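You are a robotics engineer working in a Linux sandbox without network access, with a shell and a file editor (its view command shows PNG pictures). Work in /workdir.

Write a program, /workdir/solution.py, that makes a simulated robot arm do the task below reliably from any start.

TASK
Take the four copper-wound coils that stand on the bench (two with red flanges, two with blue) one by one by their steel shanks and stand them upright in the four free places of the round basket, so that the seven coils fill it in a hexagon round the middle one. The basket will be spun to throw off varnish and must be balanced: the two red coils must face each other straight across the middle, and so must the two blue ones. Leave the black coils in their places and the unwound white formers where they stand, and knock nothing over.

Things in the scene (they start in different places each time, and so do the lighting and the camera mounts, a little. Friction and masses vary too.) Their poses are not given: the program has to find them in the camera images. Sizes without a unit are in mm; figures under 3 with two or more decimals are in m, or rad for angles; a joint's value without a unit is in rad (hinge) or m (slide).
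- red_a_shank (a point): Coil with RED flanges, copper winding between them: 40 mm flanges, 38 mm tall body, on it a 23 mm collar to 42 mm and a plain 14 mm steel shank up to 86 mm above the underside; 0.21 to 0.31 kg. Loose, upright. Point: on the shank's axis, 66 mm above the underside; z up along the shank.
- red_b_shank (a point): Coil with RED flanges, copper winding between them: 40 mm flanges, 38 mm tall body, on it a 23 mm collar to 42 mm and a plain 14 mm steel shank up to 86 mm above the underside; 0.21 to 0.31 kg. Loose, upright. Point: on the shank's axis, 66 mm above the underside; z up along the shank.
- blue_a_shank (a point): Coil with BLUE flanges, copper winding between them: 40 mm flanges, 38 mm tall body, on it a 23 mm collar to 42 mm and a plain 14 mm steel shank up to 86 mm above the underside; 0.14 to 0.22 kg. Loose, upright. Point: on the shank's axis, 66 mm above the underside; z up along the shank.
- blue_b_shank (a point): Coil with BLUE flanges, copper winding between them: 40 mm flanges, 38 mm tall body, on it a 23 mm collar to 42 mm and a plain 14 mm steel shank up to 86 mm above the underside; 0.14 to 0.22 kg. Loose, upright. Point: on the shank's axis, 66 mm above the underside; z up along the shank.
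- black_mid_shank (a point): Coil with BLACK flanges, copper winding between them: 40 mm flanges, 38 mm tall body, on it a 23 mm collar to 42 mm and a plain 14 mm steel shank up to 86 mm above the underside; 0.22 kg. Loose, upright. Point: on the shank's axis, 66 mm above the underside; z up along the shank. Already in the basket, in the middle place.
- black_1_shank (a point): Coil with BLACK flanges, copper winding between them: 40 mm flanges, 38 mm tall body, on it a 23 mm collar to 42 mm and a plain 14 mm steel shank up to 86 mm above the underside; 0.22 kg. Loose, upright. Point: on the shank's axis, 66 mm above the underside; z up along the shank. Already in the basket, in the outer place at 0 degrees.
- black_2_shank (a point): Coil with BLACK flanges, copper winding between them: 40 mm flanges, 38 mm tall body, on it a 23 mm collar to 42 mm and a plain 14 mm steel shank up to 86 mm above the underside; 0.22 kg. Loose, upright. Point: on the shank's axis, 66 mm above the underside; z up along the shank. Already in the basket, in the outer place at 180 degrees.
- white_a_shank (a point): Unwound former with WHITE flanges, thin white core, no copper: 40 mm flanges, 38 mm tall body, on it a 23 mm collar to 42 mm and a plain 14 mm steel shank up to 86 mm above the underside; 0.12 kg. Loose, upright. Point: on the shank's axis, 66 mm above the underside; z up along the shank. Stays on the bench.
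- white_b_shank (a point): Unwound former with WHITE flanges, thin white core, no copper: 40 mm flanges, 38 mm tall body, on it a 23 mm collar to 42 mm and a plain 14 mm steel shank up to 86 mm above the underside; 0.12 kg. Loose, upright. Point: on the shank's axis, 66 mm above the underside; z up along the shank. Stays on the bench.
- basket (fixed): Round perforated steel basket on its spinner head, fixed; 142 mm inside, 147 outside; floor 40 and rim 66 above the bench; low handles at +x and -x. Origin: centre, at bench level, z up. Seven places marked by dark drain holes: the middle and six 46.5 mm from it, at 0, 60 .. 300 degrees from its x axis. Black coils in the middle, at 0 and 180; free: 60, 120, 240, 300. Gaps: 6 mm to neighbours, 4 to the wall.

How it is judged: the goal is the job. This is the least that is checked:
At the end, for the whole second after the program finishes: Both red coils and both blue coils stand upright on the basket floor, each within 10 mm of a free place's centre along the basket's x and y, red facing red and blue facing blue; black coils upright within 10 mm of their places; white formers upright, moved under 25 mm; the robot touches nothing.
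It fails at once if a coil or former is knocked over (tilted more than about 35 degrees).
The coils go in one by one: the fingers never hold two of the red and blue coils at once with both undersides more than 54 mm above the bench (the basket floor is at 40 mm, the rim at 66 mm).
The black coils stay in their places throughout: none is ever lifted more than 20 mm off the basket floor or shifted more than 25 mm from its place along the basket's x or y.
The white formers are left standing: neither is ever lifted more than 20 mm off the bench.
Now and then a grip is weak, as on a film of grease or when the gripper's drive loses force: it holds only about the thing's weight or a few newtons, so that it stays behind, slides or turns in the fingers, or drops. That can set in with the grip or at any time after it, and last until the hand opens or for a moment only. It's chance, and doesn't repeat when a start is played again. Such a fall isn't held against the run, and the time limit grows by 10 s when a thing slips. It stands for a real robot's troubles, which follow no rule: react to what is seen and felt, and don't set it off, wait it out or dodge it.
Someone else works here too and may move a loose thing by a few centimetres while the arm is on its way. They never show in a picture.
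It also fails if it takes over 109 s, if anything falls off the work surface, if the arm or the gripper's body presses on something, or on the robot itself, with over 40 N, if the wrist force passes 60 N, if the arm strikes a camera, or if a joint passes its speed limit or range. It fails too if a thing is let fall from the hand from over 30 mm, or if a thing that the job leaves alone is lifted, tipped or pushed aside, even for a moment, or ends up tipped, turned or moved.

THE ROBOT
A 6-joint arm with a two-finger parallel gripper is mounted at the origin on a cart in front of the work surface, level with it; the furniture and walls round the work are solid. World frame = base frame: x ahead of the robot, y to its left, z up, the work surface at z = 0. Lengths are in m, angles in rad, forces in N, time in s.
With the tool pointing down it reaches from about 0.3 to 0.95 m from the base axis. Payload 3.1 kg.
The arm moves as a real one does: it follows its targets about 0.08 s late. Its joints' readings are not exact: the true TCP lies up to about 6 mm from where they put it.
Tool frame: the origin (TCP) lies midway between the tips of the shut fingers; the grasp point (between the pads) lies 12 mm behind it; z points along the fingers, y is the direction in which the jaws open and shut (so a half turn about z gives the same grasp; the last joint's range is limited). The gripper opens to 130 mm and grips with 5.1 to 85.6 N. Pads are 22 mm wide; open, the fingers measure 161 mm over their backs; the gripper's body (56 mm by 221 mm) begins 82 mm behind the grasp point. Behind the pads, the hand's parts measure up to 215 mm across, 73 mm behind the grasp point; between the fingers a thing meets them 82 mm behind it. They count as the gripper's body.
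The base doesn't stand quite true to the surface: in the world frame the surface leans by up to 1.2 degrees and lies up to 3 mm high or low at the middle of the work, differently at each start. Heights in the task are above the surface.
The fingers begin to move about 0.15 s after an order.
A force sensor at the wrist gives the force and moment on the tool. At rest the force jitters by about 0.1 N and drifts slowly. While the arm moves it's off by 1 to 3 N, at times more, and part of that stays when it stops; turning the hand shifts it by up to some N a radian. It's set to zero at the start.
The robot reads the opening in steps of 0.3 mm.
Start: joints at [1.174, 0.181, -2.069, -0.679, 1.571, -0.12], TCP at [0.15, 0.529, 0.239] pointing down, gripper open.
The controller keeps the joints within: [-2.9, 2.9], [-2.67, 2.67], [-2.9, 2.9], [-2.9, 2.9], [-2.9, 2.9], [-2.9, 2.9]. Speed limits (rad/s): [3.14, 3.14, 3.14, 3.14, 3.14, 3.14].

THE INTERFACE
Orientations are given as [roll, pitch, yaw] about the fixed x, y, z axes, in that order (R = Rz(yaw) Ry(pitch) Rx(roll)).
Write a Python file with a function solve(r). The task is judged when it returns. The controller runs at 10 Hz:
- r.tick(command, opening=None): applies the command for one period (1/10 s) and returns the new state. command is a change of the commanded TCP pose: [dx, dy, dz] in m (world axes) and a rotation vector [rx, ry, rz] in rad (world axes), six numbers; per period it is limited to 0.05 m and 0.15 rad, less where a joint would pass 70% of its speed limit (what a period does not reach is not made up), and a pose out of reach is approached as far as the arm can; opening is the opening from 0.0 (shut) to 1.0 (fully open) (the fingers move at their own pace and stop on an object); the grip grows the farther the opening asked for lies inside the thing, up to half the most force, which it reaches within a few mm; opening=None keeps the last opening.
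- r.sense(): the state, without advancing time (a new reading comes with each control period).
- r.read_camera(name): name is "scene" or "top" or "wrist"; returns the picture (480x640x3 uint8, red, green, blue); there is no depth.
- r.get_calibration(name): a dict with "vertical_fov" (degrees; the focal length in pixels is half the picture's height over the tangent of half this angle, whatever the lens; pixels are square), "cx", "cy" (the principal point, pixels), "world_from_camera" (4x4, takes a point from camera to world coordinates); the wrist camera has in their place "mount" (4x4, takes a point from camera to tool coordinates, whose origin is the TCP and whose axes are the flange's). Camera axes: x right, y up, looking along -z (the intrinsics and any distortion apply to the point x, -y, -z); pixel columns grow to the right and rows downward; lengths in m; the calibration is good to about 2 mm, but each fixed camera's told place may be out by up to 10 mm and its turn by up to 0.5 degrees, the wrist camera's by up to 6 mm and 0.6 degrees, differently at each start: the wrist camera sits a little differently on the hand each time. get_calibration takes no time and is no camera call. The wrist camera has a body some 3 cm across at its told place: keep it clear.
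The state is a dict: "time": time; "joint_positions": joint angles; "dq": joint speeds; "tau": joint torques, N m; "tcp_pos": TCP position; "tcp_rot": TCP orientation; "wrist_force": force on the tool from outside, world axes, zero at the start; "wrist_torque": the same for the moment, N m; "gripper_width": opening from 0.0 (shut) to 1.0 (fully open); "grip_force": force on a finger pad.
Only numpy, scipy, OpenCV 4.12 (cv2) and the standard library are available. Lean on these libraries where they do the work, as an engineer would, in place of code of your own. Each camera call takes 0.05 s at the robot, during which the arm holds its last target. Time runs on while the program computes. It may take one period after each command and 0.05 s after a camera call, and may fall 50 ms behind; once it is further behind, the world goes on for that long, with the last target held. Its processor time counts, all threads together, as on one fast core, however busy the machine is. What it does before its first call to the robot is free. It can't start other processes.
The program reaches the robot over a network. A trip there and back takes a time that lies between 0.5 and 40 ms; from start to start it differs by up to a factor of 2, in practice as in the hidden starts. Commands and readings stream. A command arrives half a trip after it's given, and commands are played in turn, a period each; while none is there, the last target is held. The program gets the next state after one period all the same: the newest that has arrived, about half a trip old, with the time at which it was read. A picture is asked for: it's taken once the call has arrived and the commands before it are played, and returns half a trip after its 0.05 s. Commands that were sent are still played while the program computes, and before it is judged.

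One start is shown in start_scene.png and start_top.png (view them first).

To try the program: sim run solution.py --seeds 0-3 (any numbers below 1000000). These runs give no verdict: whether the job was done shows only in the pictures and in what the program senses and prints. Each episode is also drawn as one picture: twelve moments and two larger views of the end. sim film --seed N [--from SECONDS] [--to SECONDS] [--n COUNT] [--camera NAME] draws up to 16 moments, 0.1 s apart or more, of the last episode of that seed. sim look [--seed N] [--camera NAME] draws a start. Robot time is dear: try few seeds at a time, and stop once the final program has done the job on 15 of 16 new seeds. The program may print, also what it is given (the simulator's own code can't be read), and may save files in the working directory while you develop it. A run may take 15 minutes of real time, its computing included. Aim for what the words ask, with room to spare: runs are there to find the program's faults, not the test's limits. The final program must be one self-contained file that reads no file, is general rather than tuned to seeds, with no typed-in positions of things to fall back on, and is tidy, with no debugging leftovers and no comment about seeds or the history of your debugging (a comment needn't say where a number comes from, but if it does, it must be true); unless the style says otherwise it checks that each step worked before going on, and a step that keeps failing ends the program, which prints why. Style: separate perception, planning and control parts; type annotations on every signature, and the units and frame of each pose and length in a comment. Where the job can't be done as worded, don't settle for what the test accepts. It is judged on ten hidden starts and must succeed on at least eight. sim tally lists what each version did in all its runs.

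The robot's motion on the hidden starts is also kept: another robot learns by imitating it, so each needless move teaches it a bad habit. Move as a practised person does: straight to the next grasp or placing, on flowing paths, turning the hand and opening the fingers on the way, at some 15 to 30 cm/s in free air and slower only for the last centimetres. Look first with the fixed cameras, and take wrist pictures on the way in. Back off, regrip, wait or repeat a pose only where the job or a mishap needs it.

View /workdir/start_scene.png

View /workdir/start_top.png

```bash
cd /workdir; ls -la; sim --help; nproc; python3 -V
```

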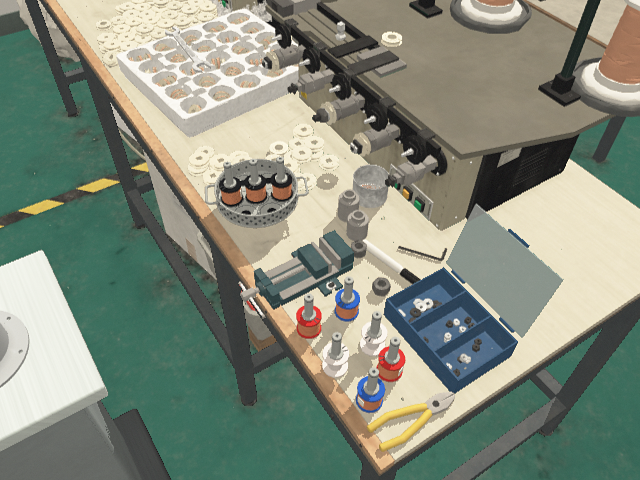

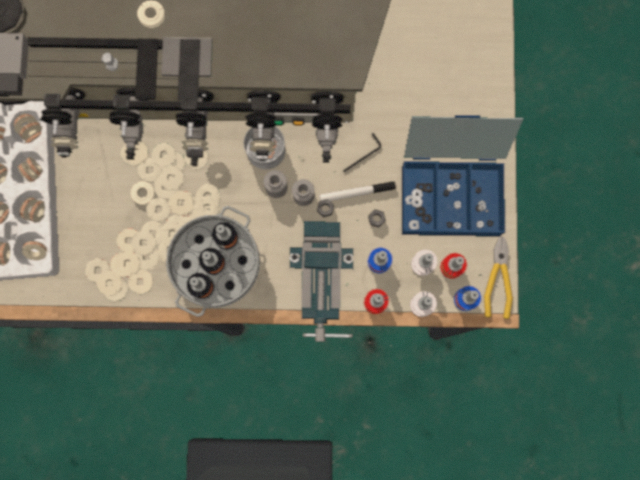

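```text
total 944
drwxr-xr-x  3 agent agent   4096 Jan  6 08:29 .
drwxr-xr-x 23 root  root    4096 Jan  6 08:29 ..
drwxr-xr-x  2 agent agent   4096 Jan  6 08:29 pics
-rw-r--r--  1 agent agent 496462 Jan  1  1970 start_scene.png
-rw-r--r--  1 agent agent 453390 Jan  1  1970 start_top.png
usage: sim [-h] {run,look,film,tally} ...

positional arguments:
  {run,look,film,tally}

options:
  -h, --help            show this help message and exit
4
Python 3.13.15
```

```bash
cd /workdir; for c in run look film tally; do sim $c --help; done; ls pics; for s in 1 2 3 4; do sim look --seed $s; done; sim look --seed 1 --camera wrist
```

```text
usage: sim run [-h] [--seeds SEEDS] [--film] program

positional arguments:
  program

options:
  -h, --help     show this help message and exit
  --seeds SEEDS
  --film
usage: sim look [-h] [--seed SEED] [--camera CAMERA]

options:
  -h, --help       show this help message and exit
  --seed SEED
  --camera CAMERA
usage: sim film [-h] [--seed SEED] [--from START] [--to STOP] [--n N]
                [--camera CAMERA]

options:
  -h, --help       show this help message and exit
  --seed SEED
  --from START
  --to STOP
  --n N
  --camera CAMERA
usage: sim tally [-h] [program]

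positional arguments:
  program

options:
  -h, --help  show this help message and exit
picture: /workdir/pics/look_1.png
picture: /workdir/pics/look_2.png
picture: /workdir/pics/look_3.png
picture: /workdir/pics/look_4.png
picture: /workdir/pics/look_5.png
```

View /workdir/pics/look_1.png

View /workdir/pics/look_2.png

View /workdir/pics/look_5.png

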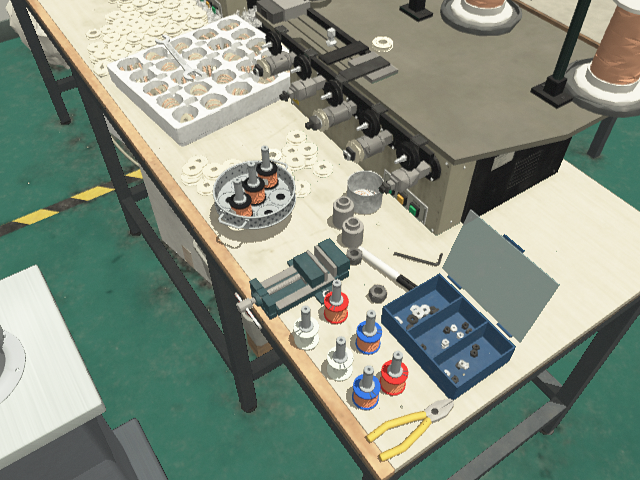

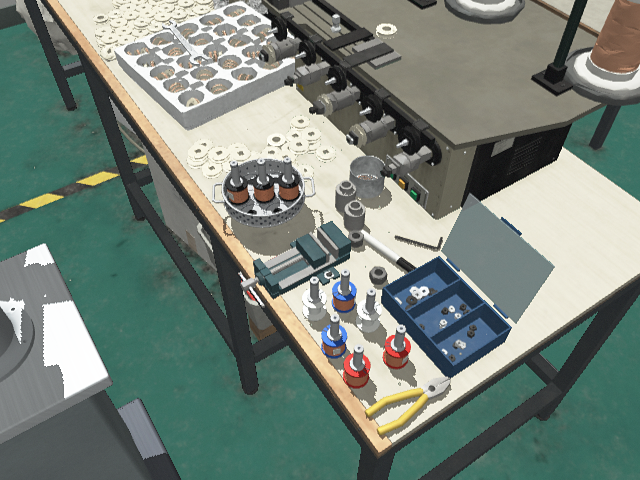

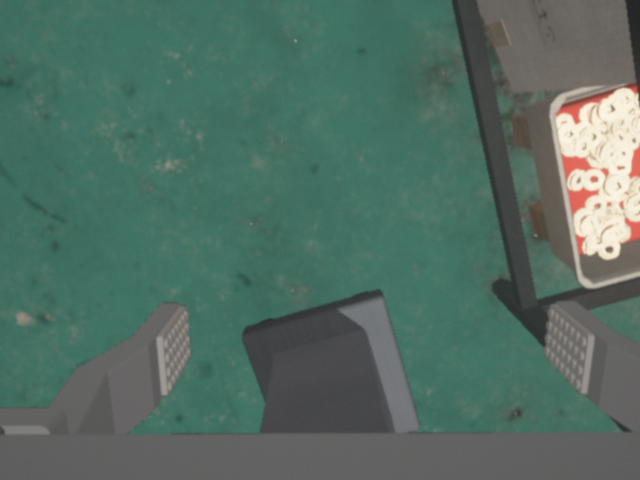

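```bash
cd /workdir; mkdir -p d; cat > probe.py <<'E'
import numpy as np, cv2, pickle, time
def solve(r):
    np.set_printoptions(precision=4,suppress=True)
    s=r.sense(); print(s)
    out={}
    for n in ("scene","top","wrist"):
        c=r.get_calibration(n); print(n,c); out[n]=(c,r.read_camera(n))
    pickle.dump(out,open(f"d/probe_{int(time.time()*1000)}.pkl","wb"))
E
sim run probe.py --seeds 0-3; ls d pics
```

```text
seed 0: ran (1.55 s)
  peaks (forces smoothed over 0.04 s; joint_speed as a share of its limit): {'wrist_N': 0.02, 'joint_speed': 0.0}
  printed:
    {'time': 0.0, 'joint_positions': array([ 1.1745,  0.1808, -2.0734, -0.6769,  1.5725, -0.1202]), 'dq': array([ 0.0005, -0.0003, -0.0008, -0.0002, -0.0006, -0.0001]), 'tau': array([ -0.04  , -26.6142,  14.5586,  -4.3823,   0.0827,   0.0052]), 'tcp_pos': array([0.1486, 0.527 , 0.2362]), 'tcp_rot': array([-3.1392,  0.0063,  1.2947]), 'wrist_force': array([0., 0., 0.]), 'wrist_torque': array([-0.0001, -0.0012,  0.0007]), 'grip_force': 0.0, 'gripper_width': 1.0006442705936494}
    scene {'vertical_fov': 44.53312399387416, 'cx': 319.55454238643625, 'cy': 246.25454425756283, 'world_from_camera': array([[ 0.826 ,  0.4437, -0.3477,  0.1836],
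           [-0.5628,  0.6137, -0.5537, -0.6937],
           [-0.0323,  0.6531,  0.7566,  0.7976],
           [ 0.    ,  0.    ,  0.    ,  1.    ]])}
    top {'vertical_fov': 32.51424657002975, 'cx': 324.0587020768314, 'cy': 252.52551066005992, 'world_from_camera': array([[-0.0002,  0.9906, -0.1365,  0.358 ],
           [-1.    , -0.0015, -0.0092, -0.1606],
           [-0.0094,  0.1365,  0.9906,  1.396 ],
           [ 0.    ,  0.    ,  0.    ,  1.    ]])}
    wrist {'vertical_fov': 49.754771391825855, 'cx': 325.4932423815053, 'cy': 246.80205344079795, 'mount': array([[-0.0002,  0.9671,  0.2544,  0.0746],
           [ 1.    ,  0.0003, -0.0007, -0.0191],
           [-0.0007,  0.2544, -0.9671, -0.1791],
           [ 0.    ,  0.    ,  0.    ,  1.    ]])}
seed 1: ran (1.52 s)
  peaks (forces smoothed over 0.04 s; joint_speed as a share of its limit): {'wrist_N': 0.02, 'joint_speed': 0.0}
  printed:
    {'time': 0.0, 'joint_positions': array([ 1.1739,  0.1808, -2.0735, -0.6768,  1.5736, -0.12  ]), 'dq': array([-0.0004,  0.0001, -0.0005,  0.    ,  0.001 ,  0.0004]), 'tau': array([ -2.236 , -26.1758,  14.7274,  -4.4033,   0.0736,   0.0122]), 'tcp_pos': array([0.1487, 0.527 , 0.2361]), 'tcp_rot': array([-3.138 ,  0.0063,  1.2939]), 'wrist_force': array([0., 0., 0.]), 'wrist_torque': array([0.014 , 0.0093, 0.0053]), 'grip_force': 0.0, 'gripper_width': 1.0006442705936494}
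    scene {'vertical_fov': 44.53312399387416, 'cx': 319.55454238643625, 'cy': 246.25454425756283, 'world_from_camera': array([[ 0.8268,  0.4375, -0.3537,  0.2145],
           [-0.5623,  0.6247, -0.5418, -0.6644],
           [-0.0161,  0.6468,  0.7625,  0.8052],
           [ 0.    ,  0.    ,  0.    ,  1.    ]])}
    top {'vertical_fov': 32.51424657002975, 'cx': 324.0587020768314, 'cy': 252.52551066005992, 'world_from_camera': array([[-0.019 ,  0.9952, -0.0963,  0.3753],
           [-0.9998, -0.0186,  0.0051, -0.1527],
           [ 0.0033,  0.0964,  0.9953,  1.388 ],
           [ 0.    ,  0.    ,  0.    ,  1.    ]])}
    wrist {'vertical_fov': 49.754771391825855, 'cx': 325.4932423815053, 'cy': 246.80205344079795, 'mount': array([[-0.0002,  0.9671,  0.2544,  0.0746],
           [ 1.    ,  0.0003, -0.0007, -0.019 ],
           [-0.0007,  0.2544, -0.9671, -0.1791],
           [ 0.    ,  0.    ,  0.    ,  1.    ]])}
seed 2: ran (1.53 s)
  peaks (forces smoothed over 0.04 s; joint_speed as a share of its limit): {'wrist_N': 0.02, 'joint_speed': 0.0}
  printed:
    {'time': 0.0, 'joint_positions': array([ 1.1737,  0.1808, -2.0734, -0.6768,  1.572 , -0.12  ]), 'dq': array([-0.0002, -0.0004,  0.0005, -0.0006,  0.0002, -0.0006]), 'tau': array([  0.0348, -26.7449,  14.5191,  -4.3726,   0.0774,  -0.0094]), 'tcp_pos': array([0.1491, 0.5268, 0.2361]), 'tcp_rot': array([-3.1396,  0.0065,  1.2938]), 'wrist_force': array([0., 0., 0.]), 'wrist_torque': array([-0.0002,  0.002 ,  0.0015]), 'grip_force': 0.0, 'gripper_width': 1.0006442705936494}
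    scene {'vertical_fov': 44.53312399387416, 'cx': 319.55454238643625, 'cy': 246.25454425756283, 'world_from_camera': array([[ 0.8331,  0.4199, -0.36  ,  0.1745],
           [-0.5531,  0.6275, -0.548 , -0.693 ],
           [-0.0042,  0.6557,  0.7551,  0.7962],
           [ 0.    ,  0.    ,  0.    ,  1.    ]])}
    top {'vertical_fov': 32.51424657002975, 'cx': 324.0587020768314, 'cy': 252.52551066005992, 'world_from_camera': array([[-0.0298,  0.9899, -0.1385,  0.3371],
           [-0.9993, -0.0325, -0.0174, -0.1834],
           [-0.0218,  0.1378,  0.9902,  1.4174],
           [ 0.    ,  0.    ,  0.    ,  1.    ]])}
    wrist {'vertical_fov': 49.754771391825855, 'cx': 325.4932423815053, 'cy': 246.80205344079795, 'mount': array([[-0.0002,  0.9671,  0.2544,  0.0746],
           [ 1.    ,  0.0003, -0.0007, -0.019 ],
           [-0.0007,  0.2544, -0.9671, -0.1791],
           [ 0.    ,  0.    ,  0.    ,  1.    ]])}
seed 3: ran (1.57 s)
  peaks (forces smoothed over 0.04 s; joint_speed as a share of its limit): {'wrist_N': 0.33, 'joint_speed': 0.0}
  printed:
    {'time': 0.0, 'joint_positions': array([ 1.1724,  0.1849, -2.0735, -0.6768,  1.5681, -0.1202]), 'dq': array([-0.0005,  0.0027, -0.0026,  0.0019,  0.0001, -0.0003]), 'tau': array([  0.4051, -22.1922,  14.4543,  -4.3191,   0.174 ,  -0.0019]), 'tcp_pos': array([0.1507, 0.5262, 0.2339]), 'tcp_rot': array([3.1402, 0.0109, 1.2926]), 'wrist_force': array([0., 0., 0.]), 'wrist_torque': array([-0.011 ,  0.0017,  0.0084]), 'grip_force': 0.0, 'gripper_width': 1.0006442705936494}
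    scene {'vertical_fov': 44.53312399387416, 'cx': 319.55454238643625, 'cy': 246.25454425756283, 'world_from_camera': array([[ 0.8554,  0.368 , -0.3644,  0.1723],
           [-0.5168,  0.652 , -0.5547, -0.6739],
           [ 0.0335,  0.6629,  0.748 ,  0.7977],
           [ 0.    ,  0.    ,  0.    ,  1.    ]])}
    top {'vertical_fov': 32.51424657002975, 'cx': 324.0587020768314, 'cy': 252.52551066005992, 'world_from_camera': array([[-0.0122,  0.9901, -0.1397,  0.3289],
           [-0.9999, -0.0132, -0.0061, -0.172 ],
           [-0.0079,  0.1396,  0.9902,  1.4068],
           [ 0.    ,  0.    ,  0.    ,  1.    ]])}
    wrist {'vertical_fov': 49.754771391825855, 'cx': 325.4932423815053, 'cy': 246.80205344079795, 'mount': array([[-0.0002,  0.9671,  0.2544,  0.0746],
           [ 1.    ,  0.0003, -0.0007, -0.019 ],
           [-0.0007,  0.2544, -0.9671, -0.1791],
           [ 0.    ,  0.    ,  0.    ,  1.    ]])}
4 run
d:
probe_1799224267021.pkl
probe_1799224267233.pkl
probe_1799224267679.pkl
probe_1799224268205.pkl

pics:
look_1.png
look_2.png
look_3.png
look_4.png
look_5.png
```

```bash
cd /workdir; cat > v.py <<'E'
import pickle,glob,cv2,numpy as np
fs=sorted(glob.glob('d/probe*'))
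rows=[]
for f in fs:
    o=pickle.load(open(f,'rb'))
    rows.append(cv2.resize(o['top'][1][170:360,130:560],None,fx=2.2,fy=2.2,interpolation=cv2.INTER_CUBIC))
cv2.imwrite('pics/a.png',np.vstack([np.hstack(rows[:2]),np.hstack(rows[2:])])[...,::-1])
c,_=o['top'];T=np.array(c['world_from_camera']);f=240/np.tan(np.radians(c['vertical_fov'])/2)
for u,v in [(213,262),(380,260),(377,302),(470,298),(320,270),(320,330),(130,150),(325,158),(460,160),(460,235),(410,235),(265,148)]:
    d=T[:3,:3]@[(u-c['cx'])/f,-(v-c['cy'])/f,-1];print(u,v,T[:3,3]+d*(0.04-T[2,3])/d[2])
E
python3 v.py
```

View /workdir/pics/a.png

```text
213 262 [0.52913242 0.03671833 0.04      ]
380 260 [ 0.53209258 -0.2408089   0.04      ]
377 302 [ 0.46229679 -0.23520462  0.04      ]
470 298 [ 0.46875311 -0.38842869  0.04      ]
320 270 [ 0.51551385 -0.14120674  0.04      ]
320 330 [ 0.41635684 -0.14125263  0.04      ]
130 150 [0.7207801  0.18116511 0.04      ]
325 158 [ 0.70599897 -0.14956871  0.04      ]
460 160 [ 0.7019439  -0.37727167  0.04      ]
460 235 [ 0.57388049 -0.37436261  0.04      ]
410 235 [ 0.57402225 -0.29116921  0.04      ]
265 148 [ 0.72363886 -0.0479353   0.04      ]
```

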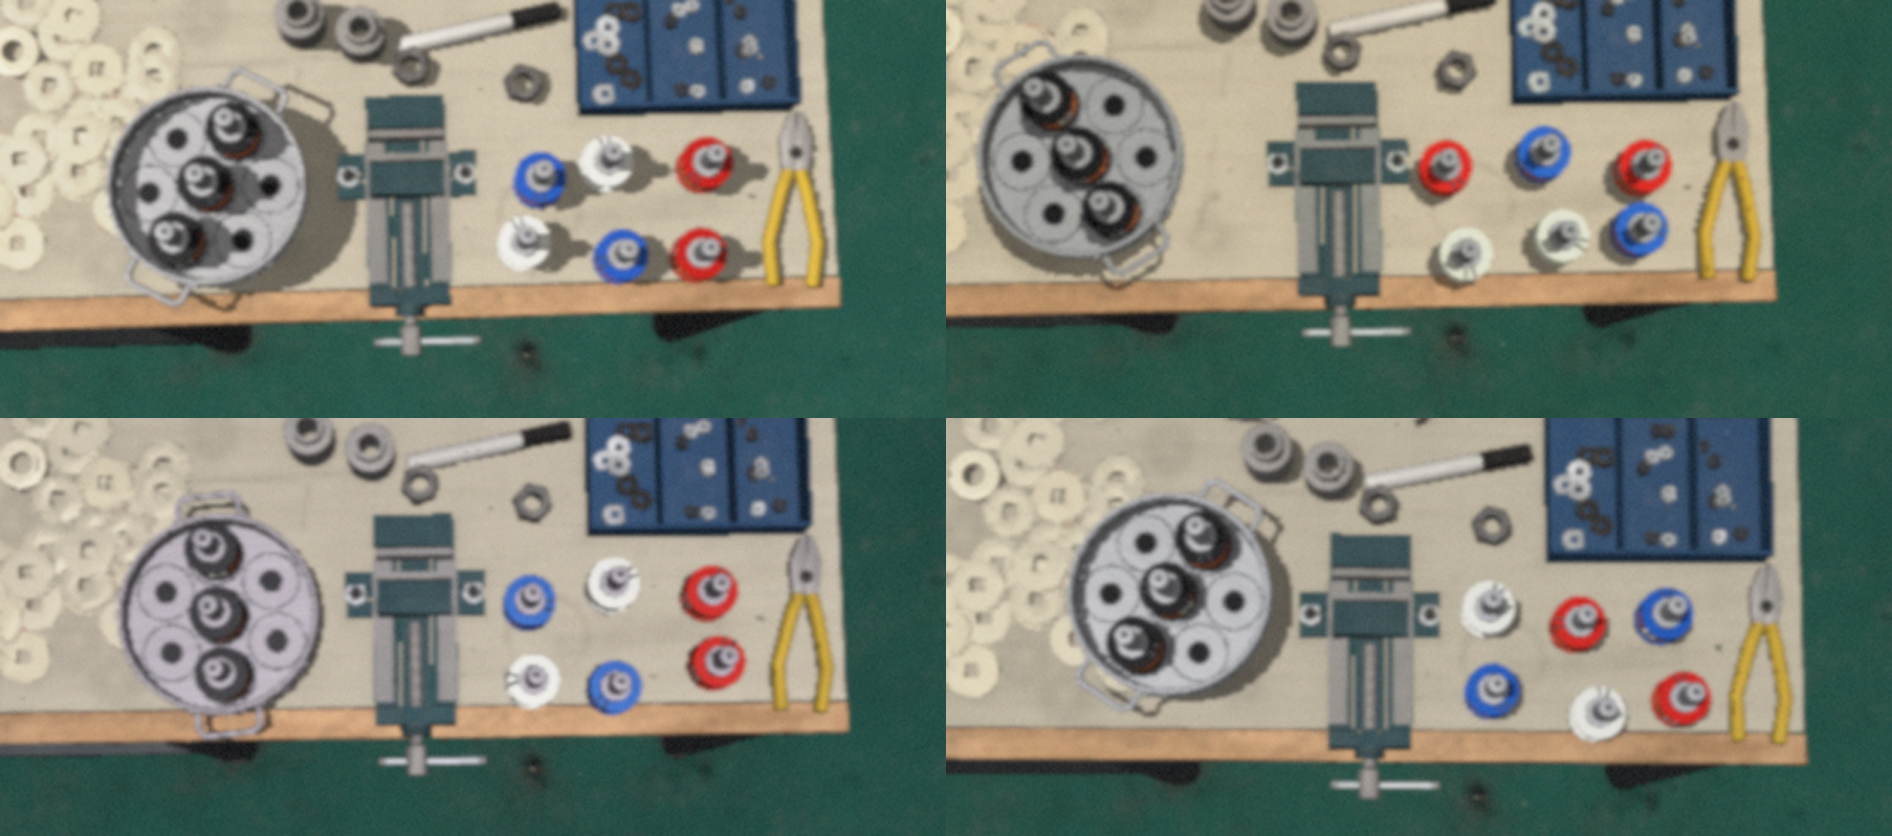

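```bash
cd /workdir; cat > probe2.py <<'E'
import numpy as np, cv2, pickle, time
from scipy.spatial.transform import Rotation as Ro
def solve(r):
    np.set_printoptions(precision=4,suppress=True)
    s=r.sense(); log=[]; pics=[]
    cal={n:r.get_calibration(n) for n in ("scene","top","wrist")}
    st={'p':np.array(s['tcp_pos']),'R':Ro.from_euler('xyz',s['tcp_rot'])}
    def tick(p,R,op=None):
        s=r.tick(list(p-st['p'])+list((R*st['R'].inv()).as_rotvec()),op); st['p']=p.copy();st['R']=R
        log.append((p.copy(),R.as_euler('xyz'),op,s)); return s
    def snap(tag,n='wrist'):
        a=r.sense(); im=r.read_camera(n); b=r.sense(); pics.append((tag,n,im,a,b,len(log)))
    def move(p,yaw,T,op=None,snaps=()):
        p0=st['p'].copy();R0=st['R'];R1=Ro.from_euler('xyz',[np.pi,0,yaw]);rv=(R1*R0.inv()).as_rotvec();n=int(T*10)
        for i in range(1,n+1):
            u=i/n;u=u*u*(3-2*u); tick(p0+(np.array(p)-p0)*u,Ro.from_rotvec(rv*u)*R0,op)
            if i in snaps: snap('mov')
    def wait(n,op=None):
        for i in range(n): tick(st['p'],st['R'],op)
    for n in cal: snap('start',n)
    c=cal['top'];T=np.array(c['world_from_camera']);f=240/np.tan(np.radians(c['vertical_fov'])/2)
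    im=pics[1][2].astype(int); m=((im[...,0]>120)&(im[...,0]>2.5*im[...,1])&(im[...,0]>2.5*im[...,2])).astype(np.uint8)
    n,l,stt,ce=cv2.connectedComponentsWithStats(m); k=1+np.argmax(stt[1:,4]); (u,v),_=cv2.minEnclosingCircle(np.argwhere(l==k)[:,::-1].astype(np.float32))
    d=T[:3,:3]@[(u-c['cx'])/f,-(v-c['cy'])/f,-1];P=T[:3,3]+d*(0.038-T[2,3])/d[2];print(P)
    move([0.42,0.1,0.24],0.3,2.5,0.3,snaps=(3,6,9)); wait(3); snap('b0')
    move([0.5,0.04,0.2],0,1.0,snaps=(3,5,7)); wait(3); snap('b1')
    move([0.5,0.04,0.16],0.0,0.6,0.0); wait(5); snap('b2')
    move([0.5,0.04,0.18],1.2,1.5,0.3,snaps=(7,)); wait(3); snap('b3')
    move([0.5,0.04,0.18],-1.2,2.7); wait(3); snap('b4'); snap('b4','scene')
    move([P[0],P[1],0.2],0,2.0,snaps=(10,13,16,18)); wait(3); snap('c0')
    move([P[0],P[1],0.15],0,0.7); wait(3); snap('c1')
    move([P[0],P[1],0.11],0,0.7); wait(3); snap('c2');snap('c2','scene');snap('c2','top')
    move([P[0],P[1],0.13],1.2,1.5); wait(3); snap('c3')
    move([P[0],P[1],0.13],-1.2,2.7); wait(3); snap('c4')
    pickle.dump((cal,log,pics),open(f"d/p2_{int(time.time()*1000)}.pkl","wb"))
E
sim run probe2.py --seeds 0-1; cat > v.py <<'E'
import pickle,glob,cv2,numpy as np
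np.set_printoptions(precision=4,suppress=True,linewidth=200)
cal,log,pics=pickle.load(open(sorted(glob.glob('d/p2*'))[0],'rb'))
for p in pics: print(p[0],p[1],p[3]['time'],p[4]['time'],p[3]['tcp_pos'],p[4]['tcp_pos'],p[3]['gripper_width'],log[min(p[5],len(log)-1)][3]['time'])
for p,e,op,s in log[:110]: print(round(s['time'],3),p,(s['tcp_pos']-p)*1000,s['tcp_rot'],round(s['gripper_width'],3),s['wrist_force'])
ims=[p[2] for p in pics if p[0] in('b0','b1','b2','b3','c0','c1','c2','c3','c4') and p[1]=='wrist']
cv2.imwrite('pics/a.png',np.vstack([np.hstack(ims[i:i+3]) for i in (0,3,6)])[...,::-1])
E
python3 v.py
```

View /workdir/pics/a.png

```text
seed 0: ran (22.71 s, 0.06 s of it while the program computed)
  peaks (forces smoothed over 0.04 s; joint_speed as a share of its limit): {'wrist_N': 6.12, 'joint_speed': 0.43}
  printed:
    [ 0.5264 -0.3014  0.038 ]
seed 1: ran (22.6 s)
  peaks (forces smoothed over 0.04 s; joint_speed as a share of its limit): {'wrist_N': 6.13, 'joint_speed': 0.43}
  printed:
    [ 0.5163 -0.2129  0.038 ]
seed 0 drawn, picture: /workdir/pics/film_6_0.png
seed 1 drawn, picture: /workdir/pics/film_6_1.png
2 run
start scene 0.0 0.0667 [0.1486 0.527  0.2362] [0.1486 0.527  0.2361] 1.0006442705936494 0.3333
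start top 0.0667 0.15 [0.1486 0.527  0.2361] [0.1486 0.527  0.2361] 1.0006442705936494 0.3333
start wrist 0.15 0.2333 [0.1486 0.527  0.2361] [0.1486 0.527  0.2361] 1.0006442705936494 0.3333
mov wrist 0.5333 0.6167 [0.154  0.5205 0.238 ] [0.1593 0.5136 0.2382] 0.823930050621261 0.7167
mov wrist 0.9167 1.0 [0.1783 0.4842 0.2389] [0.1879 0.4703 0.239 ] 0.3026231017027151 1.1
mov wrist 1.3 1.3833 [0.2153 0.426  0.2395] [0.228  0.4075 0.2397] 0.3004141739530603 1.4833
b0 wrist 3.2833 3.3667 [0.4213 0.1024 0.2422] [0.4212 0.1031 0.2422] 0.3004141739530603 3.4667
mov wrist 3.6667 3.75 [0.4304 0.0969 0.2381] [0.437  0.091  0.2345] 0.3004141739530603 3.85
mov wrist 3.95 4.0333 [0.4503 0.0814 0.2283] [0.4591 0.0742 0.2234] 0.3004141739530603 4.1333
mov wrist 4.2333 4.3167 [0.4737 0.0639 0.2166] [0.4821 0.0572 0.2121] 0.3004141739530603 4.4167
b1 wrist 4.9167 5.0 [0.5017 0.0421 0.2023] [0.5017 0.0433 0.2023] 0.3004141739530603 5.1
b2 wrist 6.1 6.1833 [0.5018 0.0422 0.1624] [0.5018 0.0421 0.1624] 0.00441785549930971 6.2833
mov wrist 6.8833 6.9667 [0.5    0.0418 0.167 ] [0.5001 0.0418 0.1686] 0.3004141739530603 7.0667
b3 wrist 8.0667 8.15 [0.5012 0.042  0.1817] [0.5014 0.042  0.1819] 0.3004141739530603 8.25
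b4 wrist 11.15 11.2333 [0.5017 0.0418 0.1827] [0.5017 0.042  0.1826] 0.3004141739530603 11.4167
b4 scene 11.2333 11.3167 [0.5017 0.042  0.1826] [0.5017 0.042  0.1827] 0.3004141739530603 11.4167
mov wrist 12.3167 12.4 [ 0.5132 -0.1025  0.1917] [ 0.5146 -0.1235  0.193 ] 0.3004141739530603 12.5
mov wrist 12.7 12.7833 [ 0.5192 -0.1782  0.1961] [ 0.5202 -0.1982  0.1973] 0.3004141739530603 12.8833
mov wrist 13.0833 13.1667 [ 0.5242 -0.245   0.2   ] [ 0.5246 -0.2607  0.2009] 0.3004141739530603 13.2667
mov wrist 13.3667 13.45 [ 0.5265 -0.2775  0.2017] [ 0.5265 -0.2881  0.2023] 0.3004141739530603 13.55
c0 wrist 13.95 14.0333 [ 0.5281 -0.2989  0.2024] [ 0.5287 -0.2981  0.2024] 0.3004141739530603 14.1333
c1 wrist 15.0333 15.1167 [ 0.5282 -0.2994  0.1524] [ 0.5282 -0.2994  0.1524] 0.3004141739530603 15.2167
c2 wrist 16.1167 16.2 [ 0.528  -0.2994  0.1123] [ 0.5281 -0.2994  0.1123] 0.3004141739530603 16.4667
c2 scene 16.2 16.2833 [ 0.5281 -0.2994  0.1123] [ 0.528  -0.2994  0.1123] 0.3004141739530603 16.4667
c2 top 16.2833 16.3667 [ 0.528  -0.2994  0.1123] [ 0.5281 -0.2994  0.1123] 0.3004141739530603 16.4667
c3 wrist 18.1667 18.25 [ 0.5275 -0.2991  0.1315] [ 0.5277 -0.2992  0.1318] 0.3004141739530603 18.35
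c4 wrist 21.25 21.3333 [ 0.5286 -0.3001  0.1333] [ 0.5286 -0.3     0.1332] 0.3004141739530603 21.25
0.333 [0.1499 0.525  0.2362] [-1.2662  1.9469  0.0725] [-3.1392  0.0062  1.2946] 1.001 [-0.2296  0.2413 -0.4713]
0.433 [0.1536 0.5192 0.2362] [-3.882   6.6828  1.2173] [-3.1386  0.0037  1.2907] 0.992 [-0.4826  0.2863  0.5824]
0.533 [0.1594 0.51   0.2363] [-5.434  10.4551  1.6689] [-3.1395  0.0022  1.2766] 0.824 [-0.7893  1.4007 -1.6237]
0.717 [0.1672 0.4977 0.2364] [-4.609  12.2219  2.1782] [3.1407 0.0004 1.2496] 0.409 [-0.2604  0.7165  0.0769]
0.817 [0.1768 0.4826 0.2366] [-8.4105 16.6936  2.0555] [-3.1402  0.0002  1.2256] 0.314 [-1.7781  0.183   0.5349]
0.917 [0.188  0.465  0.2367] [-9.7334 19.1515  2.1409] [-3.1407 -0.0002  1.1902] 0.303 [-0.5898 -0.2099 -1.6901]
1.1 [0.2005 0.4453 0.2369] [-10.167   19.4545   2.3671] [-3.1388 -0.0014  1.142 ] 0.3 [-8.3654  6.2335 -0.1842]
1.2 [0.2142 0.4238 0.2371] [-12.5174  23.5253   2.1682] [-3.1401 -0.001   1.1063] 0.3 [ 0.5238  2.2311 -0.6945]
1.3 [0.2288 0.4008 0.2373] [-13.4655  25.1861   2.2244] [-3.1404 -0.0014  1.0567] 0.3 [-1.6624 -0.2002 -0.4783]
1.483 [0.2441 0.3767 0.2375] [-12.6941  23.6754   2.4035] [-3.1388 -0.0025  0.9924] 0.3 [-5.5991  6.4934  0.689 ]
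1.583 [0.26   0.3518 0.2377] [-14.692   27.6371   2.3873] [-3.1402 -0.0031  0.9469] 0.3 [0.1421 1.3981 0.661 ]
1.683 [0.2762 0.3263 0.238 ] [-14.7533  28.7342   2.7798] [-3.1406 -0.0053  0.8893] 0.3 [ 0.1826 -0.2306 -0.5653]
1.783 [0.2924 0.3007 0.2382] [-14.4146  29.2231   3.1781] [-3.1411 -0.0076  0.83  ] 0.3 [-1.8207  0.7643 -0.8888]
1.883 [0.3086 0.2753 0.2384] [-14.2485  29.1196   3.1769] [-3.1412 -0.008   0.7704] 0.3 [ 1.7991 -0.7744 -0.494 ]
1.983 [0.3245 0.2503 0.2386] [-13.8037  28.6516   3.2311] [ 3.1416 -0.0086  0.7112] 0.3 [ 0.9186 -1.2509  0.3462]
2.083 [0.3398 0.2262 0.2389] [-13.1952  27.8371   3.2454] [ 3.1412 -0.0091  0.6532] 0.3 [ 0.8401 -0.9467  0.0401]
2.183 [0.3544 0.2032 0.2391] [-12.3956  26.5857   3.2326] [ 3.1405 -0.0094  0.597 ] 0.3 [-0.2991 -0.4475 -0.8042]
2.283 [0.3681 0.1817 0.2393] [-11.6368  24.7381   3.0937] [ 3.1402 -0.0094  0.543 ] 0.3 [2.7389 0.4739 0.6452]
2.383 [0.3806 0.162  0.2394] [-11.7265  21.5641   2.2416] [ 3.1391 -0.0075  0.4915] 0.3 [ 0.3312 -2.3654 -1.397 ]
2.483 [0.3918 0.1444 0.2396] [-10.7515  18.3195   1.8953] [ 3.1365 -0.0058  0.4447] 0.3 [ 0.8195 -1.3411 -0.1875]
2.583 [0.4014 0.1293 0.2397] [-9.6909 15.793   1.6579] [ 3.1365 -0.0046  0.404 ] 0.3 [ 1.3101 -1.9752  0.3909]
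2.683 [0.4092 0.117  0.2398] [-8.3283 13.0523  1.4686] [ 3.1367 -0.0038  0.3689] 0.3 [ 1.613  -1.095  -0.9111]
2.783 [0.4151 0.1078 0.2399] [-6.3667 10.0042  1.5727] [ 3.1366 -0.0042  0.3401] 0.3 [ 3.2266 -1.5221 -1.7526]
2.883 [0.4187 0.102  0.24  ] [-3.6314  6.9502  1.9111] [ 3.1369 -0.005   0.3184] 0.3 [ 2.0802 -2.7964  0.2536]
2.983 [0.42 0.1  0.24] [-0.754   3.7086  2.083 ] [ 3.1377 -0.0055  0.3051] 0.3 [ 2.1826 -2.4399  0.3666]
3.083 [0.42 0.1  0.24] [0.9683 1.8356 2.1609] [ 3.1384 -0.0057  0.3001] 0.3 [ 2.2662 -1.2853  0.0617]
3.183 [0.42 0.1  0.24] [1.2681 1.8724 2.169 ] [ 3.1388 -0.0058  0.2998] 0.3 [ 1.7357 -1.4461 -0.331 ]
3.283 [0.42 0.1  0.24] [1.3419 2.4152 2.2414] [ 3.1394 -0.0061  0.3007] 0.3 [ 1.6946 -1.4638 -0.0367]
3.467 [0.4222 0.0983 0.2389] [-0.7415  5.9074  3.3133] [-3.1395 -0.0074  0.3021] 0.3 [ 0.9192 -0.7349  0.0481]
3.567 [0.4283 0.0938 0.2358] [-4.0862  8.306   5.2606] [-3.1403 -0.0077  0.2918] 0.3 [ 1.0478 -1.8388  0.3197]
3.667 [0.4373 0.087  0.2314] [-6.9186  9.8939  6.6971] [-3.1416 -0.0072  0.2683] 0.3 [ 0.7391 -1.1509 -0.1508]
3.85 [0.4482 0.0789 0.2259] [-7.525   8.8193  6.983 ] [ 3.1366 -0.006   0.2283] 0.3 [ 0.7475 -0.0282  1.1621]
3.95 [0.46 0.07 0.22] [-9.7302 11.4278  8.2761] [ 3.1401 -0.0069  0.1935] 0.3 [ 1.4771 -0.7574 -0.4191]
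4.133 [0.4718 0.0611 0.2141] [-8.4358  9.7075  7.3534] [ 3.1376 -0.0061  0.1411] 0.3 [-0.0751 -2.3989  0.8436]
4.233 [0.4827 0.053  0.2086] [-8.985  10.9203  8.0077] [ 3.14   -0.007   0.1061] 0.3 [ 1.6868 -2.9221  0.6899]
4.417 [0.4917 0.0462 0.2042] [-5.9661  7.1035  6.1002] [ 3.1354 -0.0059  0.0578] 0.3 [-0.117  -1.386   0.8779]
4.517 [0.4978 0.0417 0.2011] [-4.6183  7.4586  5.6207] [ 3.14   -0.0066  0.0321] 0.3 [ 2.2747 -1.966  -0.9233]
4.617 [0.5  0.04 0.2 ] [-1.0161  3.6115  3.5568] [ 3.1401 -0.0059  0.0082] 0.3 [ 2.3782 -2.4599 -0.5171]
4.717 [0.5  0.04 0.2 ] [1.3862 0.5375 2.3323] [ 3.1363 -0.0057 -0.0016] 0.3 [ 2.0316 -2.2151 -0.1863]
4.817 [0.5  0.04 0.2 ] [1.7165 0.9276 2.3424] [ 3.1374 -0.0062 -0.0022] 0.3 [ 1.808  -2.0712 -0.1164]
4.917 [0.5  0.04 0.2 ] [1.6666 2.0918 2.3362] [ 3.1381 -0.0063 -0.0002] 0.3 [ 2.0712 -1.9795  0.2335]
5.1 [0.5   0.04  0.197] [2.1694 3.4724 5.4074] [-3.1407 -0.0078  0.0004] 0.3 [ 1.1929 -2.0129 -0.2083]
5.2 [0.5    0.04   0.1896] [ 3.9807  3.2899 11.2339] [-3.1414 -0.0123  0.0004] 0.292 [ 2.1941 -2.8328  1.0231]
5.3 [0.5  0.04 0.18] [ 3.2949  3.0706 12.9941] [ 3.1409 -0.0102  0.0004] 0.124 [ 2.3928 -2.5785 -0.0005]
5.4 [0.5    0.04   0.1704] [ 2.7794  3.0909 12.7204] [ 3.1409 -0.0084  0.0004] 0.015 [ 1.0287 -1.1055 -1.1342]
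5.5 [0.5   0.04  0.163] [ 2.6067  3.0584 10.5647] [ 3.1409 -0.0076  0.0003] 0.004 [ 0.8577 -2.7206 -0.3434]
5.6 [0.5  0.04 0.16] [2.2648 2.9671 6.1127] [ 3.1406 -0.0065  0.0004] 0.004 [ 1.4363 -2.1556 -0.6188]
5.7 [0.5  0.04 0.16] [1.9856 2.795  2.8146] [ 3.14   -0.0062  0.0002] 0.004 [ 1.5901 -2.1092 -0.3375]
5.8 [0.5  0.04 0.16] [2.107  2.5803 2.6467] [ 3.1397 -0.0072 -0.0001] 0.004 [ 1.9414 -1.9955  0.1334]
5.9 [0.5  0.04 0.16] [2.0023 2.3878 2.5566] [ 3.1395 -0.007  -0.0003] 0.004 [ 1.8965 -2.1631  0.2187]
6.0 [0.5  0.04 0.16] [1.8826 2.22   2.4534] [ 3.1394 -0.0067 -0.0006] 0.004 [ 2.2365 -1.9071  0.2827]
6.1 [0.5  0.04 0.16] [1.7878 2.1557 2.3804] [ 3.1393 -0.0065 -0.0007] 0.004 [ 1.9405 -1.7206  0.2151]
6.283 [0.5    0.04   0.1603] [1.736  2.1032 2.1018] [ 3.1393 -0.0065  0.0015] 0.004 [ 1.2808 -1.9886 -0.0442]
6.383 [0.5   0.04  0.161] [1.7741 2.0216 1.4518] [ 3.1391 -0.0065  0.0193] 0.013 [ 1.8668 -2.1054  0.0041]
6.483 [0.5    0.04   0.1621] [1.7015 1.9504 0.3742] [ 3.1389 -0.0063  0.0603] 0.181 [ 1.1985 -2.1956 -0.0022]
6.583 [0.5    0.04   0.1635] [ 0.9718  1.8836 -0.6726] [ 3.1388 -0.0046  0.1241] 0.285 [ 1.1367 -2.4031 -0.1713]
6.683 [0.5    0.04   0.1652] [ 0.0558  1.791  -1.6183] [ 3.1388 -0.0026  0.2088] 0.298 [ 3.1833 -1.8544  0.4524]
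6.783 [0.5   0.04  0.167] [ 0.0062  1.7998 -1.8788] [ 3.1392 -0.0025  0.3086] 0.3 [ 1.2476 -1.8195 -0.4366]
6.883 [0.5   0.04  0.169] [ 0.0182  1.8147 -1.9945] [ 3.1396 -0.0026  0.419 ] 0.3 [ 2.1958 -1.1128  1.5285]
7.067 [0.5   0.04  0.171] [-0.005   1.7844 -1.796 ] [ 3.1402 -0.0026  0.5535] 0.3 [ 0.9832 -0.9878  0.0627]
7.167 [0.5   0.04  0.173] [-0.0275  1.8127 -2.0814] [ 3.1406 -0.0027  0.6568] 0.3 [1.3878 0.6448 1.8153]
7.267 [0.5    0.04   0.1748] [ 0.0398  1.8246 -1.9522] [ 3.1409 -0.003   0.7731] 0.3 [ 0.2045  0.2706 -0.4274]
7.367 [0.5    0.04   0.1765] [ 0.0404  1.8122 -1.8057] [ 3.1412 -0.0032  0.8862] 0.3 [ 1.3281 -0.0603  0.1617]
7.467 [0.5    0.04   0.1779] [ 0.1072  1.8231 -1.5173] [ 3.1414 -0.0035  0.9876] 0.3 [-0.0642  0.5604 -0.0089]
7.567 [0.5   0.04  0.179] [ 0.0902  1.8236 -1.1909] [ 3.1416 -0.0037  1.0725] 0.3 [ 0.7579  0.3149 -0.6303]
7.667 [0.5    0.04   0.1797] [ 0.0865  1.8158 -0.8458] [-3.1414 -0.0038  1.138 ] 0.3 [-0.3295  0.1028 -0.8267]
7.767 [0.5  0.04 0.18] [ 0.0924  1.7826 -0.3974] [-3.1413 -0.0039  1.1801] 0.3 [-0.018   0.2097  0.1638]
7.867 [0.5  0.04 0.18] [0.3758 1.9    0.333 ] [-3.1415 -0.0045  1.197 ] 0.3 [0.3335 0.0288 0.2427]
7.967 [0.5  0.04 0.18] [0.9162 1.952  1.1368] [ 3.1406 -0.0052  1.1998] 0.3 [ 0.1553  0.0237 -0.0365]
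8.067 [0.5  0.04 0.18] [1.2402 1.9918 1.6615] [ 3.1399 -0.0056  1.1999] 0.3 [0.0677 0.2546 0.03  ]
8.25 [0.5  0.04 0.18] [1.4901 2.018  2.106 ] [ 3.1394 -0.006   1.199 ] 0.3 [ 0.3191 -0.2274  0.1802]
8.35 [0.5  0.04 0.18] [1.59   2.0304 2.2432] [ 3.1392 -0.0061  1.187 ] 0.3 [-0.2839 -0.6096  0.5975]
8.45 [0.5  0.04 0.18] [1.5936 2.0366 2.2764] [ 3.1393 -0.0063  1.1586] 0.3 [-0.4247 -0.1016  0.3356]
8.55 [0.5  0.04 0.18] [1.6002 2.0301 2.2762] [ 3.1396 -0.0063  1.114 ] 0.3 [ 0.498  -0.4325 -0.377 ]
8.65 [0.5  0.04 0.18] [1.5778 2.0125 2.2582] [ 3.14   -0.0064  1.0539] 0.3 [ 0.4112 -1.7965 -0.9947]
8.75 [0.5  0.04 0.18] [1.6076 2.0213 2.2829] [ 3.1405 -0.0066  0.98  ] 0.3 [1.5529 0.0324 0.2644]
8.85 [0.5  0.04 0.18] [1.579  2.0172 2.2624] [ 3.141  -0.0066  0.8936] 0.3 [-0.0862  0.1618 -1.0304]
8.95 [0.5  0.04 0.18] [1.5909 1.844  2.264 ] [ 3.1413 -0.0061  0.7962] 0.3 [-0.7443 -1.308  -0.5939]
9.05 [0.5  0.04 0.18] [1.5695 1.6722 2.2752] [ 3.1414 -0.0057  0.6892] 0.3 [ 0.264  -1.5368  0.409 ]
9.15 [0.5  0.04 0.18] [1.5395 1.5373 2.2496] [ 3.1415 -0.0052  0.574 ] 0.3 [ 1.9533 -0.9201  0.3492]
9.25 [0.5  0.04 0.18] [1.5439 1.3367 2.2598] [ 3.1414 -0.0048  0.4518] 0.3 [ 1.5943 -1.0958  0.1924]
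9.35 [0.5  0.04 0.18] [1.5566 1.2072 2.2937] [ 3.1412 -0.0046  0.3242] 0.3 [ 2.1177 -1.3379 -0.205 ]
9.45 [0.5  0.04 0.18] [1.4809 1.1715 2.2262] [ 3.141  -0.0042  0.1928] 0.3 [ 1.8794 -1.3946  0.8536]
9.55 [0.5  0.04 0.18] [1.4972 1.1659 2.2995] [ 3.1407 -0.0043  0.059 ] 0.3 [ 2.3363 -1.8795 -0.6857]
9.65 [0.5  0.04 0.18] [1.4415 1.1689 2.2475] [ 3.1404 -0.0043 -0.0755] 0.3 [ 2.9596 -3.1934  0.3086]
9.75 [0.5  0.04 0.18] [1.444  1.1472 2.2742] [ 3.1402 -0.0046 -0.2079] 0.3 [ 1.7235 -3.0205 -0.0032]
9.85 [0.5  0.04 0.18] [1.4211 1.1619 2.2702] [ 3.1401 -0.0049 -0.3379] 0.3 [ 1.546  -2.7264  0.6434]
9.95 [0.5  0.04 0.18] [1.6397 1.1506 2.4668] [ 3.1403 -0.0058 -0.4642] 0.3 [ 1.193  -2.3405 -0.5377]
10.05 [0.5  0.04 0.18] [1.7885 1.1604 2.6103] [ 3.1406 -0.0062 -0.5855] 0.3 [ 1.3896 -2.1336 -0.5982]
10.15 [0.5  0.04 0.18] [1.7766 1.1277 2.5828] [ 3.1406 -0.0059 -0.7001] 0.3 [ 1.4425 -2.2094 -1.0648]
10.25 [0.5  0.04 0.18] [1.7565 1.1553 2.5825] [ 3.1406 -0.0058 -0.8067] 0.3 [-0.2595 -3.2025  0.1295]
10.35 [0.5  0.04 0.18] [1.7795 1.1515 2.6326] [ 3.1405 -0.0058 -0.9038] 0.3 [ 1.1646 -4.8198 -0.7318]
10.45 [0.5  0.04 0.18] [1.7876 1.1404 2.6188] [ 3.1405 -0.0057 -0.99  ] 0.3 [ 0.6714 -3.2867 -0.5766]
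10.55 [0.5  0.04 0.18] [1.7715 1.1674 2.6077] [ 3.1404 -0.0055 -1.0636] 0.3 [ 1.3316 -4.2517  0.4253]
10.65 [0.5  0.04 0.18] [1.7729 1.1498 2.6384] [ 3.1404 -0.0055 -1.1234] 0.3 [ 1.2144 -4.6866  0.6091]
10.75 [0.5  0.04 0.18] [1.785  1.1637 2.6142] [ 3.1404 -0.0054 -1.1678] 0.3 [ 0.3629 -4.7659  0.5784]
10.85 [0.5  0.04 0.18] [1.7698 1.143  2.6341] [ 3.1402 -0.0056 -1.1944] 0.3 [ 0.305  -4.616  -0.3554]
10.95 [0.5  0.04 0.18] [1.7816 1.3161 2.6622] [ 3.1401 -0.006  -1.2035] 0.3 [ 0.6928 -4.3284 -0.0349]
11.05 [0.5  0.04 0.18] [1.7338 1.6029 2.6291] [ 3.1399 -0.0061 -1.2037] 0.3 [ 0.7931 -4.0967 -0.0456]
11.15 [0.5  0.04 0.18] [1.7099 1.8312 2.6504] [ 3.1399 -0.0063 -1.2032] 0.3 [ 0.413  -4.1569 -0.3527]
11.417 [0.5002 0.0375 0.1801] [1.4964 4.5343 2.5086] [ 3.1398 -0.0064 -1.1991] 0.3 [ 0.3964 -4.3645 -0.4729]
11.517 [0.5007 0.0304 0.1806] [1.0968 9.412  2.0631] [ 3.1394 -0.0062 -1.187 ] 0.3 [ 0.2244 -3.5182 -0.7686]
11.617 [0.5016 0.0193 0.1812] [ 0.7515 13.6489  1.4455] [ 3.1387 -0.0059 -1.1619] 0.3 [-0.1653 -4.1558  0.2203]
11.717 [0.5027 0.0045 0.1821] [ 0.4297 17.3582  0.7313] [ 3.1378 -0.0054 -1.1228] 0.3 [ 0.348  -4.7573  0.4443]
11.817 [ 0.5041 -0.0133  0.1831] [ 0.2173 20.5078  0.4214] [ 3.1376 -0.0052 -1.0712] 0.3 [-0.512  -4.6765  0.552 ]
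11.917 [ 0.5057 -0.0337  0.1843] [ 0.0857 23.0685  0.4549] [ 3.1379 -0.0054 -1.0091] 0.3 [ 2.5828 -4.1456  1.0467]
12.017 [ 0.5074 -0.0562  0.1856] [ 0.0749 25.1005  1.163 ] [ 3.1388 -0.0067 -0.9377] 0.3 [ 0.7612 -4.6376 -1.2133]
12.117 [ 0.5093 -0.0802  0.187 ] [ 0.1491 26.5979  1.6881] [ 3.1393 -0.008  -0.8588] 0.3 [ 1.6121 -4.1911  0.6278]
12.217 [ 0.5112 -0.1052  0.1885] [ 0.0547 27.6403  1.7052] [ 3.1388 -0.0082 -0.7741] 0.3 [ 1.59   -4.5973  1.1402]
12.317 [ 0.5132 -0.1307  0.19  ] [ 0.0595 28.1562  1.7218] [ 3.1385 -0.0083 -0.6854] 0.3 [ 1.9325 -2.7898 -0.631 ]
```

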